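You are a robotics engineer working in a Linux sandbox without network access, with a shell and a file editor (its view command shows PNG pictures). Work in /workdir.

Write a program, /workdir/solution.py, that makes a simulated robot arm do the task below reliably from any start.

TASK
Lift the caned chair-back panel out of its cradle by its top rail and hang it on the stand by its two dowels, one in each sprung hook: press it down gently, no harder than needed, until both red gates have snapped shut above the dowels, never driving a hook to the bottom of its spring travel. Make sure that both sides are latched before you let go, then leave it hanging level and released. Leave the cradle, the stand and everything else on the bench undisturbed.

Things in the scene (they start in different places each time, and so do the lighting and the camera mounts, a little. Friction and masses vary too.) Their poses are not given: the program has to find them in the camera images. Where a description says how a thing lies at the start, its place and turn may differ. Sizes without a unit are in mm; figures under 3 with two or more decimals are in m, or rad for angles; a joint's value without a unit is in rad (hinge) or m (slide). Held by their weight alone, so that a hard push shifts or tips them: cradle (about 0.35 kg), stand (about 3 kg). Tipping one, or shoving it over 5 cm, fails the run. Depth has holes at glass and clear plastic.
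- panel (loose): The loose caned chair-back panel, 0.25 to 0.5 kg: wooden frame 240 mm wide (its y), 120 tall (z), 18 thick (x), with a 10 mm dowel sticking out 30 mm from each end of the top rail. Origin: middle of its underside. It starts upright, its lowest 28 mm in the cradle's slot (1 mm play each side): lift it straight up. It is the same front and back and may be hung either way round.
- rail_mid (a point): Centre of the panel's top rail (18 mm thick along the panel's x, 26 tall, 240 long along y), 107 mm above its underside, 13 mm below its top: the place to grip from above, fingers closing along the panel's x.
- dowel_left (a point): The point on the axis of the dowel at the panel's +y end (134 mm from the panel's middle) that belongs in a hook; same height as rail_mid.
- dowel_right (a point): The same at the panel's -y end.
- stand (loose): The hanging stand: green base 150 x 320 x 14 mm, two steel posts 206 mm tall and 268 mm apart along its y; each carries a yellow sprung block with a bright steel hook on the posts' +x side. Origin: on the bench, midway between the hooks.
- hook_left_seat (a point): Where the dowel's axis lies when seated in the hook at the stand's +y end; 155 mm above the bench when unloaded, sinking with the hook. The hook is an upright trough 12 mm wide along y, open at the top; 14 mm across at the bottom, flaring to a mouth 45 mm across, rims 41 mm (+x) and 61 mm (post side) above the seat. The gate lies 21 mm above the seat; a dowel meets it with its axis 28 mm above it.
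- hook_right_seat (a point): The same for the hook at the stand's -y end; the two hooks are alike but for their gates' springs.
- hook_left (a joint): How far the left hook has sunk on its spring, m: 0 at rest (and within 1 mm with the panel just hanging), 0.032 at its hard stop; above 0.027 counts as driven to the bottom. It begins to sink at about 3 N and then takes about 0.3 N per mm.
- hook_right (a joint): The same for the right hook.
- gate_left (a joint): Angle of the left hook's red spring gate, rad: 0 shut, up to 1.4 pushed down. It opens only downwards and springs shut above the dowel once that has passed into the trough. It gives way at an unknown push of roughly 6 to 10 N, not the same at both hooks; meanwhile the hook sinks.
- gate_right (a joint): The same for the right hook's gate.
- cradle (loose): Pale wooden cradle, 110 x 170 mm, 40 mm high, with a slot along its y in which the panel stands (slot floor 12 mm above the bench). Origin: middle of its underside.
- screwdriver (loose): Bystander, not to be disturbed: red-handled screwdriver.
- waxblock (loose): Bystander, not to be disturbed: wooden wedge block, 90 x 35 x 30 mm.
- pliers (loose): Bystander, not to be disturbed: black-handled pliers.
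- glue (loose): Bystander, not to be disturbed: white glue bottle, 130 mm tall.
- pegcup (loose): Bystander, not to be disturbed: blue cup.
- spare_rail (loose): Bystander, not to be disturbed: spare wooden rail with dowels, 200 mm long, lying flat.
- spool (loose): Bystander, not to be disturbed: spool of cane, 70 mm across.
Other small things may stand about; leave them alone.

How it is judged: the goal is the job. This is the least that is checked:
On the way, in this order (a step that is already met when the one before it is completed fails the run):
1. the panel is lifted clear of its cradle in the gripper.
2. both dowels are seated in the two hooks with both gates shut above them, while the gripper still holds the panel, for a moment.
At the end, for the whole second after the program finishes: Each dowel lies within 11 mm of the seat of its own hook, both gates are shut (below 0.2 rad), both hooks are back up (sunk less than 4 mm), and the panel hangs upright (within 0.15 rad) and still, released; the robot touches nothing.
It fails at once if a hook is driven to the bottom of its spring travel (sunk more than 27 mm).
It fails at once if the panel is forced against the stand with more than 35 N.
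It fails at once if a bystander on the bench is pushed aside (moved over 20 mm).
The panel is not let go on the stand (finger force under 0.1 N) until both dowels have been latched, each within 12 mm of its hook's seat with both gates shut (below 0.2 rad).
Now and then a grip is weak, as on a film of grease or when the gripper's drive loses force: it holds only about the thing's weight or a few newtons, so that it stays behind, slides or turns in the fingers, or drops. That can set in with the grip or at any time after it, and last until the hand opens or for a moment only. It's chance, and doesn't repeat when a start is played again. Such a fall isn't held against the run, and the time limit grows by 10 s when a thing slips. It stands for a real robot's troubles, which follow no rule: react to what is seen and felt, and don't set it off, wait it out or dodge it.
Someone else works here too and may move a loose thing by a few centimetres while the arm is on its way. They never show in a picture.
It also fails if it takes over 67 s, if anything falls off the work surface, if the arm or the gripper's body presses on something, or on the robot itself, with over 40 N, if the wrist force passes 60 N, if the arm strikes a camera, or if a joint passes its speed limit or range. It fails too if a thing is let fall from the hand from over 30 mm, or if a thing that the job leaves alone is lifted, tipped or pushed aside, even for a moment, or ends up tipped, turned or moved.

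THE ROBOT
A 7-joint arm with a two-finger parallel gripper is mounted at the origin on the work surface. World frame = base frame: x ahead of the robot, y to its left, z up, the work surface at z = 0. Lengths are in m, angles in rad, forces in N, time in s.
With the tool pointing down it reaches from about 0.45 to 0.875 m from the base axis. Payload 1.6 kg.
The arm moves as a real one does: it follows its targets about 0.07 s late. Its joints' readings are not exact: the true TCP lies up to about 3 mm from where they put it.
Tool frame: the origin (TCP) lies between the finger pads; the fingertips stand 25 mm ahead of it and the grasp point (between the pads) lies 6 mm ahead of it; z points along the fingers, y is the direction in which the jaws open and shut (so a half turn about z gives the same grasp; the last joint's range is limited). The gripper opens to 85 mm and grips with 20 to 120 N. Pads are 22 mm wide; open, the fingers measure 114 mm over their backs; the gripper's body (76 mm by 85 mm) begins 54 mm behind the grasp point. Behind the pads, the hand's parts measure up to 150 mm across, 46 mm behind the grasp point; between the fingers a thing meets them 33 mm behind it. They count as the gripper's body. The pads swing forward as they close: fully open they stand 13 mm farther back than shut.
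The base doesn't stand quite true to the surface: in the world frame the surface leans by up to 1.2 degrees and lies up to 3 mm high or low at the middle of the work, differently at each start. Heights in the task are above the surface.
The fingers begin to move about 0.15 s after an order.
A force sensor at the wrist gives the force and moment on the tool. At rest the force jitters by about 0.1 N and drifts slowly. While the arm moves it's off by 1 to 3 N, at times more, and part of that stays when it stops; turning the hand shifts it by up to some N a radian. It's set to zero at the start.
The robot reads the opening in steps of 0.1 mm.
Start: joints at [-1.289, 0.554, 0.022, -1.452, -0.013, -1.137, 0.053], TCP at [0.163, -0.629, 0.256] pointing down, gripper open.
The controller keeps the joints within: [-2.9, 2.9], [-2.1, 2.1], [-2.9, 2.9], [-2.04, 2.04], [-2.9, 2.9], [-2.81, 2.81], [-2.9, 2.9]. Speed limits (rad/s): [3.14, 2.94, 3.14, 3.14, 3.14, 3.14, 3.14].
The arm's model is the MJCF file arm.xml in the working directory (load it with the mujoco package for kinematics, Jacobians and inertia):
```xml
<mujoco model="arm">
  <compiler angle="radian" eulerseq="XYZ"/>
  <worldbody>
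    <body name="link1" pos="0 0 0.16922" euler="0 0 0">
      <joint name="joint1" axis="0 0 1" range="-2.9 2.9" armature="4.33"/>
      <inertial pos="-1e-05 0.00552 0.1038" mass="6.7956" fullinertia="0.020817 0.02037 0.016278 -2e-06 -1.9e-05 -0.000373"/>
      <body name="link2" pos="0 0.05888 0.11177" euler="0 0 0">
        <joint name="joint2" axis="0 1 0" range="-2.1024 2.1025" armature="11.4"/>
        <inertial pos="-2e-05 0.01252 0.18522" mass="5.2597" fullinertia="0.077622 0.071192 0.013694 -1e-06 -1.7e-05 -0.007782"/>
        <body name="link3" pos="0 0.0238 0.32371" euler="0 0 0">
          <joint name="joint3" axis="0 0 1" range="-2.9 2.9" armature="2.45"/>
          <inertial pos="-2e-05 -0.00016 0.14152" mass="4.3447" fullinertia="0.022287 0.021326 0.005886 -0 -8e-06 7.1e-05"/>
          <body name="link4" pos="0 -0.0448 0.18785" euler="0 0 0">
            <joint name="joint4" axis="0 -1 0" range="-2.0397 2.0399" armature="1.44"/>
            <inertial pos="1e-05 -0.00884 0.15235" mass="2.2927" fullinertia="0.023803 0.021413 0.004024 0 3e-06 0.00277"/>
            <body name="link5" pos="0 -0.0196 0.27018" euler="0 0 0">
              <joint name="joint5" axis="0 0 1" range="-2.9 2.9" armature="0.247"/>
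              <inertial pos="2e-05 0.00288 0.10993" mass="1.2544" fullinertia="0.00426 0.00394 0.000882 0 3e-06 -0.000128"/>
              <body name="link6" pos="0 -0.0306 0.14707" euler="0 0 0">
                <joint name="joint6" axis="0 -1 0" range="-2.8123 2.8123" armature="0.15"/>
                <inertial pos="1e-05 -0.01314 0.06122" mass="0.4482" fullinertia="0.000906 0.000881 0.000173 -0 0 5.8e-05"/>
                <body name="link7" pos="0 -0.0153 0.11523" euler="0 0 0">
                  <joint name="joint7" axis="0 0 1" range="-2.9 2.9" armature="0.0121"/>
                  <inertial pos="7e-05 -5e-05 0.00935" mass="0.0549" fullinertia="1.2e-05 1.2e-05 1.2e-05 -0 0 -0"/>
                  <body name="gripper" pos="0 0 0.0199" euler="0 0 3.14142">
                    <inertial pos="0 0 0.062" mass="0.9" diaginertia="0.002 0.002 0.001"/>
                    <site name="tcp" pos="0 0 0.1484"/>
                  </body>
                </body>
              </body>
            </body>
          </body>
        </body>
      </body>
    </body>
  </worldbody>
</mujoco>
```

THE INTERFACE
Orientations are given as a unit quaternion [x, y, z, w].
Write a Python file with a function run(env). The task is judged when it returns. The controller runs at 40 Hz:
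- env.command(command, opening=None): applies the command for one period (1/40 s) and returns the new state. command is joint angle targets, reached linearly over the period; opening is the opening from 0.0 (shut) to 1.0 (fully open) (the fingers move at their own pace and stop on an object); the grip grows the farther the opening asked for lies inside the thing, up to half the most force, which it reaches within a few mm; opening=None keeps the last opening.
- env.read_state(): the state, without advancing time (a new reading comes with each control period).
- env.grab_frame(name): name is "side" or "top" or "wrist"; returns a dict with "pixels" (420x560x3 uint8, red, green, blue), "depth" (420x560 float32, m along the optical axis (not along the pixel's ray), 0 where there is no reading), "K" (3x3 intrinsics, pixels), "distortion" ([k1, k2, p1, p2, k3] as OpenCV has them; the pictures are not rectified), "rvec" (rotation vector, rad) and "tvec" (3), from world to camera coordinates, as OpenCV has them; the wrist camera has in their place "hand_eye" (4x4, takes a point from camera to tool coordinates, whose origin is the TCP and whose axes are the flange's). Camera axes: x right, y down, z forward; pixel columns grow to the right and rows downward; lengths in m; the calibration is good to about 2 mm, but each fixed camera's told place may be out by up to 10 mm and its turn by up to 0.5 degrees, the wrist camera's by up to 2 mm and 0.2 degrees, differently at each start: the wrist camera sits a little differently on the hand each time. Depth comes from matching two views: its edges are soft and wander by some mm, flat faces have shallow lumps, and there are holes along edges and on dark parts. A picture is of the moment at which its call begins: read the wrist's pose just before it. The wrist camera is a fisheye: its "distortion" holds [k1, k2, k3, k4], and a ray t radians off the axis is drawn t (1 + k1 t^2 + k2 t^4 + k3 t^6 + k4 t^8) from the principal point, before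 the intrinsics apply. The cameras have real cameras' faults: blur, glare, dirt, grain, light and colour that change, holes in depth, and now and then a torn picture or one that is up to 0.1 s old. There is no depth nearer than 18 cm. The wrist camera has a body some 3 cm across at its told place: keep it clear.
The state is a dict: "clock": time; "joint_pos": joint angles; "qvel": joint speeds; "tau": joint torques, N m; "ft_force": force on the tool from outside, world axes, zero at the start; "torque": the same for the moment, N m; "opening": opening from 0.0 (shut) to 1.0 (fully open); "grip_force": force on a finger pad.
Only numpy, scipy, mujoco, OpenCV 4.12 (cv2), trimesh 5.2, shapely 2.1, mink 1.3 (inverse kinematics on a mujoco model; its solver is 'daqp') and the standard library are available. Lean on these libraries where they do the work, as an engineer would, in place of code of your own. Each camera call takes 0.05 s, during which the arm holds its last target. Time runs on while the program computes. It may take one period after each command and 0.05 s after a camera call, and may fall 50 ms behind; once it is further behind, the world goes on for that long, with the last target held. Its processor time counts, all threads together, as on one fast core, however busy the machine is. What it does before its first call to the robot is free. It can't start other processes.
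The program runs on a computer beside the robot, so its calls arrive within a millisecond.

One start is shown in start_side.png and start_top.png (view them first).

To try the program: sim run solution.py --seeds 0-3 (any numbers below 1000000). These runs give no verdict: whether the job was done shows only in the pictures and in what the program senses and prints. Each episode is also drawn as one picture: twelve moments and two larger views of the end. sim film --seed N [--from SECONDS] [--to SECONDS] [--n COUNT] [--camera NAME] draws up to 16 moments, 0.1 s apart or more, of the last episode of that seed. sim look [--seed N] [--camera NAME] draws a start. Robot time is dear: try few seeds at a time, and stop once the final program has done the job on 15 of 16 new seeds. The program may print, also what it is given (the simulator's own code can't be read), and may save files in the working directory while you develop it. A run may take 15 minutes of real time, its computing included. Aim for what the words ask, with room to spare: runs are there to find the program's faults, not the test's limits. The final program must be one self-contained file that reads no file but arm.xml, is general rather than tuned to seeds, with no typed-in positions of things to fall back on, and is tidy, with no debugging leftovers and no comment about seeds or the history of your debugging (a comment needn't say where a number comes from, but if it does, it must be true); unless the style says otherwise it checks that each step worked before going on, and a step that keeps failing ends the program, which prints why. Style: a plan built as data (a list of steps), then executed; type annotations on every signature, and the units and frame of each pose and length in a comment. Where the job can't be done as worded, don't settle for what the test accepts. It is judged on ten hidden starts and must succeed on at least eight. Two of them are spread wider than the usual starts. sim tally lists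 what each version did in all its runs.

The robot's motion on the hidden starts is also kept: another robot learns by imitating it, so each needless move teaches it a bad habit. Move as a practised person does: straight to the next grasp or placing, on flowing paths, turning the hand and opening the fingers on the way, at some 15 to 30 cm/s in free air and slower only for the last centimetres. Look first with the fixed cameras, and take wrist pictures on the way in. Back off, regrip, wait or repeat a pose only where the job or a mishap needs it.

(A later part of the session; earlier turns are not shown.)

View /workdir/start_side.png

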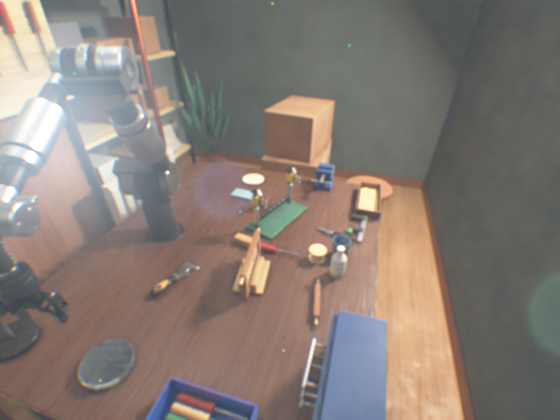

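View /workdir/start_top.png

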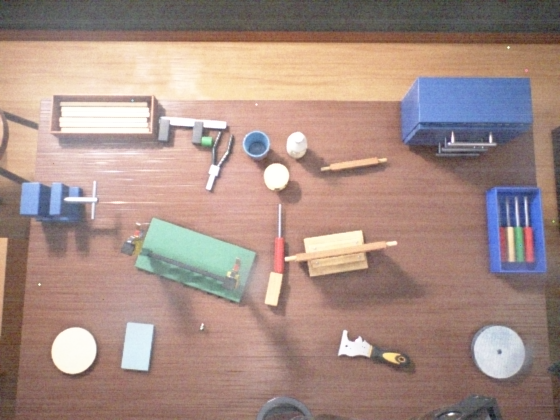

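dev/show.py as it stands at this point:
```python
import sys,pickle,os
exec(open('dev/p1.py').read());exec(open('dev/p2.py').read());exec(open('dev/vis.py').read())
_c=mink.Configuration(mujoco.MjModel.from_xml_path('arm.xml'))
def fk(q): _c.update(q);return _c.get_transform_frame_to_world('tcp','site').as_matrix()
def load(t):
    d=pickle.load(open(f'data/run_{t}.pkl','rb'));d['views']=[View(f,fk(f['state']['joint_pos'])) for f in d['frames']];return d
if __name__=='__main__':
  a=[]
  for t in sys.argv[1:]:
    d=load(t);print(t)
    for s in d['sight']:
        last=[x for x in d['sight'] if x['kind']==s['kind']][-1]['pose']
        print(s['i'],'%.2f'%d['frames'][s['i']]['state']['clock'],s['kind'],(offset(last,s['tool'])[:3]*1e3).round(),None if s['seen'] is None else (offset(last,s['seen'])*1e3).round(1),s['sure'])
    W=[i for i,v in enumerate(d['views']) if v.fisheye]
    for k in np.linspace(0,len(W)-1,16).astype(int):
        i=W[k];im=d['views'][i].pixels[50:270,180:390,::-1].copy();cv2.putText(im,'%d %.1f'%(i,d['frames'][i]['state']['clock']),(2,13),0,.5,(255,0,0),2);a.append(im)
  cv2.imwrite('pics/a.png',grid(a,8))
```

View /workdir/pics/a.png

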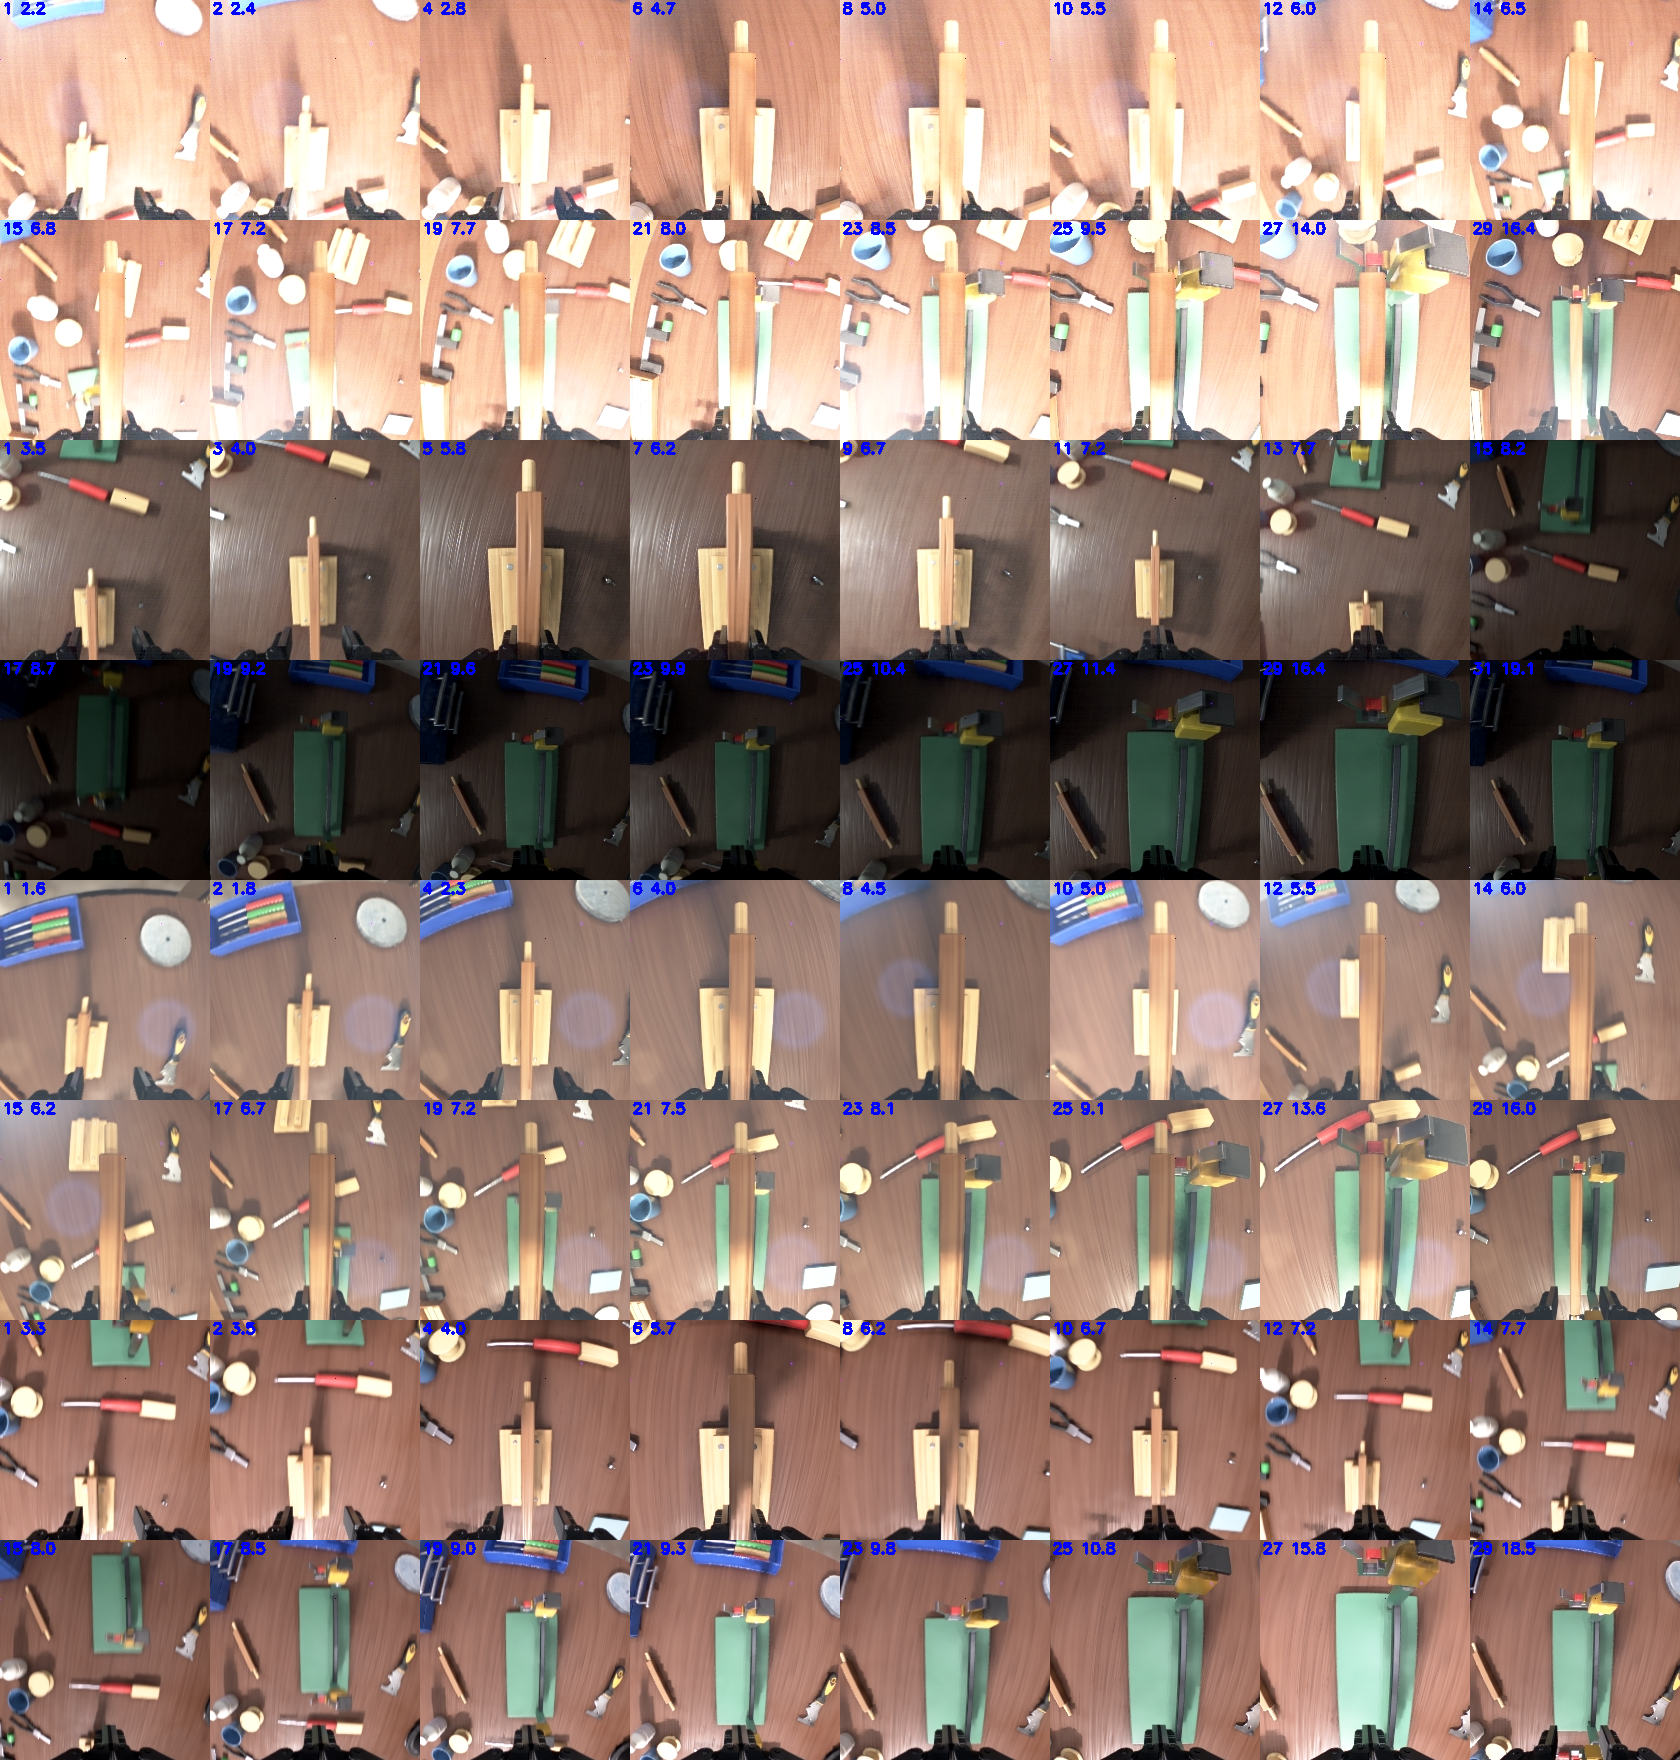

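```bash
cd /workdir; cat > dev/t3.py <<'E'
__name__='x';exec(open('dev/show.py').read().replace("exec(open('dev/p1.py').read())","import types;sys.modules['x']=types.ModuleType('x');exec(open('dev/p1.py').read())"))
for t in('0.03023','0.00755','-0.01047'):
    d=load(t);L=d['log'];i=[k for k,l in enumerate(L) if l['o']==0][0];print(t)
    for l in L[i+8:i+66:2]: print('%.2f z%.1f'%(l['clock'],fk(l['joint_pos'])[2,3]*1e3),l['ft_force'].round(1),l['torque'].round(2),'%.1f %.1f'%(l['opening']*85,l['grip_force']))
p=np.array([fk(l['joint_pos'])[:3,3] for l in L]);c=np.array([l['clock'] for l in L]);v=np.linalg.norm(np.diff(p,axis=0),axis=1)/np.diff(c)
print((v[(c[1:]>4)&(c[1:]<9)]*100).round())
print(np.array([l['ft_force'] for l in L if 5<l['clock']<6.6]).T.round(1))
a=[]
for t,I in(('-0.01047',(21,22,23,24,25,26)),('0.00365',(18,21,23,24,25,26))):
    d=load(t)
    for s in d['sight']:
        if s['i'] in I: a.append(draw(d['views'][s['i']],STAND_OUTLINE,s['seen'] if s['seen'] is not None else s['pose'],str(s['i']),(240,60,140,130),3))
cv2.imwrite('pics/a.png',grid(a,4))
E
python dev/t3.py
```

View /workdir/pics/a.png

```text
0.03023
5.35 z124.8 [ 0.1  0.2 -0.1] [-0.   -0.    0.01] 41.5 0.0
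5.40 z124.8 [0.1 0.1 0.1] [-0.01  0.01  0.  ] 34.1 0.0
5.45 z124.8 [ 0.   0.1 -0. ] [-0.01 -0.    0.01] 26.6 0.0
5.50 z124.7 [0.5 0.8 0.2] [ 0.04  0.01 -0.01] 19.1 0.2
5.55 z124.8 [-0.7  0.9  3.7] [ 0.16  0.33 -0.06] 17.3 58.5
5.60 z124.8 [-0.8  0.1  3.5] [ 0.01  0.23 -0.02] 17.3 58.5
5.65 z124.8 [-1.1  0.7  3.3] [-0.02  0.24 -0.04] 17.3 58.5
5.70 z124.8 [-0.9 -0.1  3.9] [ 0.12  0.29 -0.03] 17.3 58.5
5.75 z124.7 [-0.6  0.3 -0. ] [-0.01  0.13  0.  ] 17.3 58.7
5.80 z124.7 [-0.5  0.  -1.6] [-0.03  0.14  0.01] 17.7 21.5
5.90 z124.7 [-0.5  0.3 -1. ] [0.01 0.13 0.01] 17.8 13.9
6.00 z124.7 [-0.7  0.1 -1.1] [0.01 0.13 0.01] 17.8 13.8
6.05 z124.9 [-0.3  0.1 -1.3] [-0.02  0.11  0.01] 17.8 13.7
6.10 z125.9 [ 0.7  0.5 -1.6] [ 0.06 -0.23 -0.  ] 17.8 13.3
6.15 z128.1 [ 1.1  0.6 -2. ] [ 0.09 -0.26 -0.01] 17.8 12.3
6.25 z137.1 [-0.5  0.5 -1.5] [-0.02  0.15 -0.01] 17.8 9.0
6.30 z143.2 [ 0.2 -0.1 -1.8] [-0.   -0.03 -0.02] 17.7 8.9
6.35 z150.7 [-0.5 -0.1 -1.8] [-0.    0.05 -0.01] 17.6 12.8
6.40 z159.0 [ 0.2  0.9 -1.5] [ 0.02 -0.01 -0.02] 17.3 13.4
6.50 z178.2 [ 0.8  0.1 -1.9] [ 0.02 -0.06  0.  ] 2.8 0.0
6.55 z188.5 [-0.4  0.5 -0.4] [-0.    0.02  0.  ] 0.1 0.0
6.60 z200.6 [-0.1  0.2 -0.9] [ 0.01 -0.    0.  ] 0.0 0.0
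6.65 z213.7 [ 0.3 -0.2 -0.8] [ 0.03 -0.04  0.01] 0.0 0.0
6.75 z241.2 [ 0.9  0.7 -1.5] [ 0.06 -0.06 -0.  ] 0.0 0.0
6.80 z254.5 [-0.9  0.2 -1.8] [-0.01  0.02  0.02] 0.0 0.0
6.85 z269.1 [-0.   0.6 -0.6] [ 0.01 -0.01  0.  ] 0.0 0.0
6.90 z283.5 [ 0.3  0.7 -0.8] [ 0.05 -0.02  0.01] 0.0 0.0
7.00 z310.2 [-0.5  2.4 -1.1] [0.18 0.02 0.  ] 0.0 0.0
7.05 z321.0 [-0.1  1.1 -0.3] [0.07 0.05 0.01] 0.0 0.0
0.00755
5.17 z123.8 [-0.1 -0.2 -0.3] [ 0.01  0.01 -0.  ] 41.5 0.0
5.22 z123.8 [-0.  -0.1 -0.3] [0.   0.03 0.  ] 34.1 0.0
5.28 z123.8 [ 0.1 -0.1 -0.3] [-0.    0.01 -0.01] 26.6 0.0
5.33 z123.8 [ 0.2 -0.4 -0.6] [-0.02 -0.    0.01] 19.1 0.0
5.38 z123.9 [0.  0.4 2.9] [ 0.12  0.07 -0.02] 17.2 58.6
5.42 z123.9 [-0.7  0.3  3.8] [ 0.08  0.12 -0.05] 17.2 58.6
5.47 z123.9 [-0.7 -0.   3.5] [ 0.06  0.11 -0.05] 17.2 58.6
5.53 z123.9 [-0.4  0.   3.8] [ 0.07  0.13 -0.06] 17.2 58.7
5.58 z123.8 [-0.3  0.1 -0.6] [0.06 0.09 0.01] 17.2 58.8
5.62 z123.7 [-0.2 -0.1 -1.8] [0.   0.11 0.04] 17.7 19.4
5.72 z123.8 [-0.  -0.3 -0.9] [0.02 0.1  0.02] 17.8 11.5
5.83 z123.8 [-0.1  0.1 -1.2] [-0.    0.09  0.04] 17.8 11.4
5.88 z124.0 [-0.   0.2 -1.5] [0.   0.08 0.03] 17.8 11.3
5.92 z124.9 [ 0.5  0.3 -1.7] [ 0.04 -0.2  -0.01] 17.8 11.0
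5.97 z127.0 [ 1.   0.3 -1.9] [ 0.02 -0.15  0.01] 17.8 10.2
6.08 z136.0 [-0.2 -0.3 -1.8] [0.01 0.1  0.01] 17.8 7.5
6.12 z142.1 [-0.1 -0.9 -1.7] [-0.02  0.04 -0.01] 17.8 7.3
6.17 z149.7 [-0.4 -0.7 -1.3] [-0.01  0.06  0.  ] 17.6 10.5
6.22 z158.2 [-0.4  0.1 -1.1] [ 0.03 -0.02  0.01] 15.0 0.0
6.33 z177.5 [ 0.2  0.3 -1.7] [ 0.02 -0.03  0.  ] 0.5 0.0
6.38 z187.7 [-0.5  0.1 -1.6] [-0.02  0.04  0.01] 0.0 0.0
6.42 z199.8 [ 0.3 -0.2 -1.1] [-0.02  0.02  0.01] 0.0 0.0
6.47 z212.9 [ 0.3 -0.3 -0.8] [ 0.01 -0.01 -0.  ] 0.0 0.0
6.58 z240.5 [ 0.7  0.4 -1.5] [ 0.03 -0.06  0.01] 0.0 0.0
6.62 z253.7 [-0.2  0.5 -0.5] [-0.01  0.05  0.  ] 0.0 0.0
6.67 z268.2 [ 0.   0.8 -0.2] [0.01 0.02 0.01] 0.0 0.0
6.72 z282.7 [ 0.9  1.1 -0.7] [ 0.05 -0.01 -0.  ] 0.0 0.0
6.83 z309.5 [ 0.2  2.2 -1.5] [ 0.16 -0.01 -0.01] 0.0 0.0
6.88 z320.3 [-0.7  1.  -0.6] [ 0.09  0.06 -0.01] 0.0 0.0
-0.01047
3.42 z120.9 [-0.1 -0.5  0. ] [-0.01  0.01  0.  ] 41.5 0.0
3.48 z120.9 [-0.1 -0.4  0.1] [ 0.    0.01 -0.01] 34.1 0.0
3.52 z120.9 [-0.1 -0.4 -0.1] [-0.01 -0.01  0.  ] 26.6 0.0
3.58 z120.9 [ 0.3 -0.4  0.3] [0.02 0.06 0.02] 19.1 0.5
3.62 z121.0 [0.7 0.4 3.6] [ 0.16 -0.21 -0.02] 17.2 59.2
3.67 z121.0 [0.2 0.5 4.7] [ 0.19 -0.11 -0.01] 17.2 59.3
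3.73 z121.0 [0.2 0.8 4.8] [ 0.21 -0.12 -0.03] 17.2 59.3
3.77 z121.0 [0.2 0.7 4.6] [ 0.21 -0.14 -0.03] 17.2 59.3
3.83 z121.0 [0.3 0.7 4.6] [ 0.21 -0.13 -0.02] 17.2 59.3
3.88 z121.0 [0.3 0.7 4.6] [ 0.21 -0.15 -0.01] 17.2 59.3
3.98 z121.0 [0.3 0.7 4.7] [ 0.2  -0.15 -0.04] 17.2 59.3
4.08 z121.0 [0.6 0.3 2.3] [ 0.13 -0.18 -0.03] 17.2 59.2
4.12 z121.1 [-0.5 -0.5 -4.3] [0.   0.03 0.  ] 17.2 58.5
4.17 z121.7 [-0.4 -0.3 -4.4] [-0.01 -0.04  0.02] 17.2 58.5
4.22 z123.6 [ 0.7 -0.1 -5.3] [-0.05 -0.22 -0.  ] 17.2 58.5
4.33 z132.5 [ 0.6 -0.7 -5.5] [-0.06 -0.07  0.  ] 17.2 58.7
4.38 z138.7 [-1.  -0.2 -4.8] [0.04 0.01 0.01] 17.2 58.6
4.42 z146.4 [-0.9 -0.2 -4.6] [0.02 0.   0.01] 17.2 58.6
4.47 z155.1 [-0.4 -0.  -4.3] [-0.04 -0.07  0.  ] 17.2 58.6
4.58 z174.3 [ 1.1 -0.6 -5.7] [-0.11 -0.16  0.01] 17.2 58.7
4.62 z184.6 [-0.7 -0.4 -4.6] [0.06 0.04 0.  ] 17.2 58.7
4.67 z196.6 [-0.4 -0.1 -3.8] [0.04 0.02 0.01] 17.2 58.7
4.72 z209.7 [ 0.8 -0.8 -4.6] [-0.05 -0.08  0.  ] 17.2 58.7
4.83 z237.3 [ 1.6 -0.3 -6.4] [-0.1  -0.21  0.01] 17.2 58.6
4.88 z250.6 [-0.2 -0.1 -4.5] [0.08 0.07 0.01] 17.2 58.6
4.92 z265.0 [-1.  -0.6 -4.3] [0.03 0.02 0.01] 17.2 58.6
4.97 z279.4 [ 0.2 -1.1 -5.4] [-0.06 -0.13  0.  ] 17.2 58.6
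5.08 z306.3 [ 0.8 -3.5 -5.6] [-0.42 -0.11 -0.  ] 17.2 58.7
5.12 z317.1 [-0.8 -2.6 -4.3] [-0.16  0.08  0.  ] 17.2 58.7
[ 0.  0.  0.  1.  1.  2.  3.  5.  9.  9. 12. 13. 15. 16. 17. 18. 20. 17. 19. 22. 23. 25. 26. 27. 29. 23. 26. 28. 29. 29. 29. 29. 29. 21. 23. 25. 26. 27. 27. 28. 30. 22. 26. 29. 29. 29. 29.
 29. 31. 21. 26. 28. 29. 29. 29. 28. 30. 21. 26. 28. 29. 29. 29. 28. 30. 21. 26. 28. 30. 29. 29. 29. 30. 21. 25. 28. 29. 29. 28. 28. 28. 19. 23. 26. 27. 26. 25. 24. 24. 16. 20. 22. 22. 21.
 21. 20. 20. 13. 16. 18. 18. 18. 18. 17. 17. 11.  8. 10. 12. 12. 12. 13. 14. 16. 13. 15. 17. 18. 18. 18. 17. 17. 13. 14. 14. 15. 14. 14. 13. 13.  9. 10. 11. 11. 10. 10. 10.  9.  6.  7.  7.
  7.  6.  6.  6.  5.  5.  4.  3.  3.  2.  1.  1.  0.  0.  0.  0.  0.  0.  0.  0.  0.]
[[-0.5  0.8  0.9 -0.8 -1.3 -0.7  0.  -0.  -0.2 -0.4  0.4 -0.4 -0.6 -0.6 -0.6 -0.1 -0.8 -1.4 -0.1 -0.3 -0.3  0.2  0.1  0.3  0.  -0.6 -0.3  0.2  0.4 -0.7 -0.6 -0.5 -1.  -1.1 -0.5 -0.2 -0.3
  -0.1  0.2 -0.2  0.8 -0.4 -0.6 -0.5 -0.8  0.   0.5  0.4  0.8  0.5]
 [-0.4 -3.5 -2.9 -2.6 -2.3 -1.9 -1.4 -1.6  3.5 -4.2 -1.6 -0.2  0.7  0.6 -0.7 -1.1  3.9 -3.4 -0.9 -0.8  0.2 -0.4 -0.2 -1.1  3.6 -4.  -2.3 -2.2 -0.8 -1.2 -0.3 -0.4  3.7 -4.2 -1.5 -1.3  1.
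   0.2  0.4 -0.9  3.5 -3.9 -0.1 -0.7 -0.1 -0.5  0.1 -0.2  3.5 -3.9]
 [-1.1 -5.6 -4.7 -4.3 -3.5 -3.7 -4.  -4.2 -2.9 -3.6 -3.6 -4.4 -3.7 -3.8 -3.8 -3.8 -3.4 -3.2 -3.1 -3.6 -4.3 -4.3 -3.8 -3.2 -4.  -3.7 -3.4 -3.7 -3.7 -3.6 -4.3 -4.1 -3.  -3.  -3.9 -3.7 -4.
  -3.6 -4.2 -3.6 -3.8 -4.5 -3.8 -4.2 -4.2 -4.  -3.2 -3.3 -3.9 -4.9]]
```

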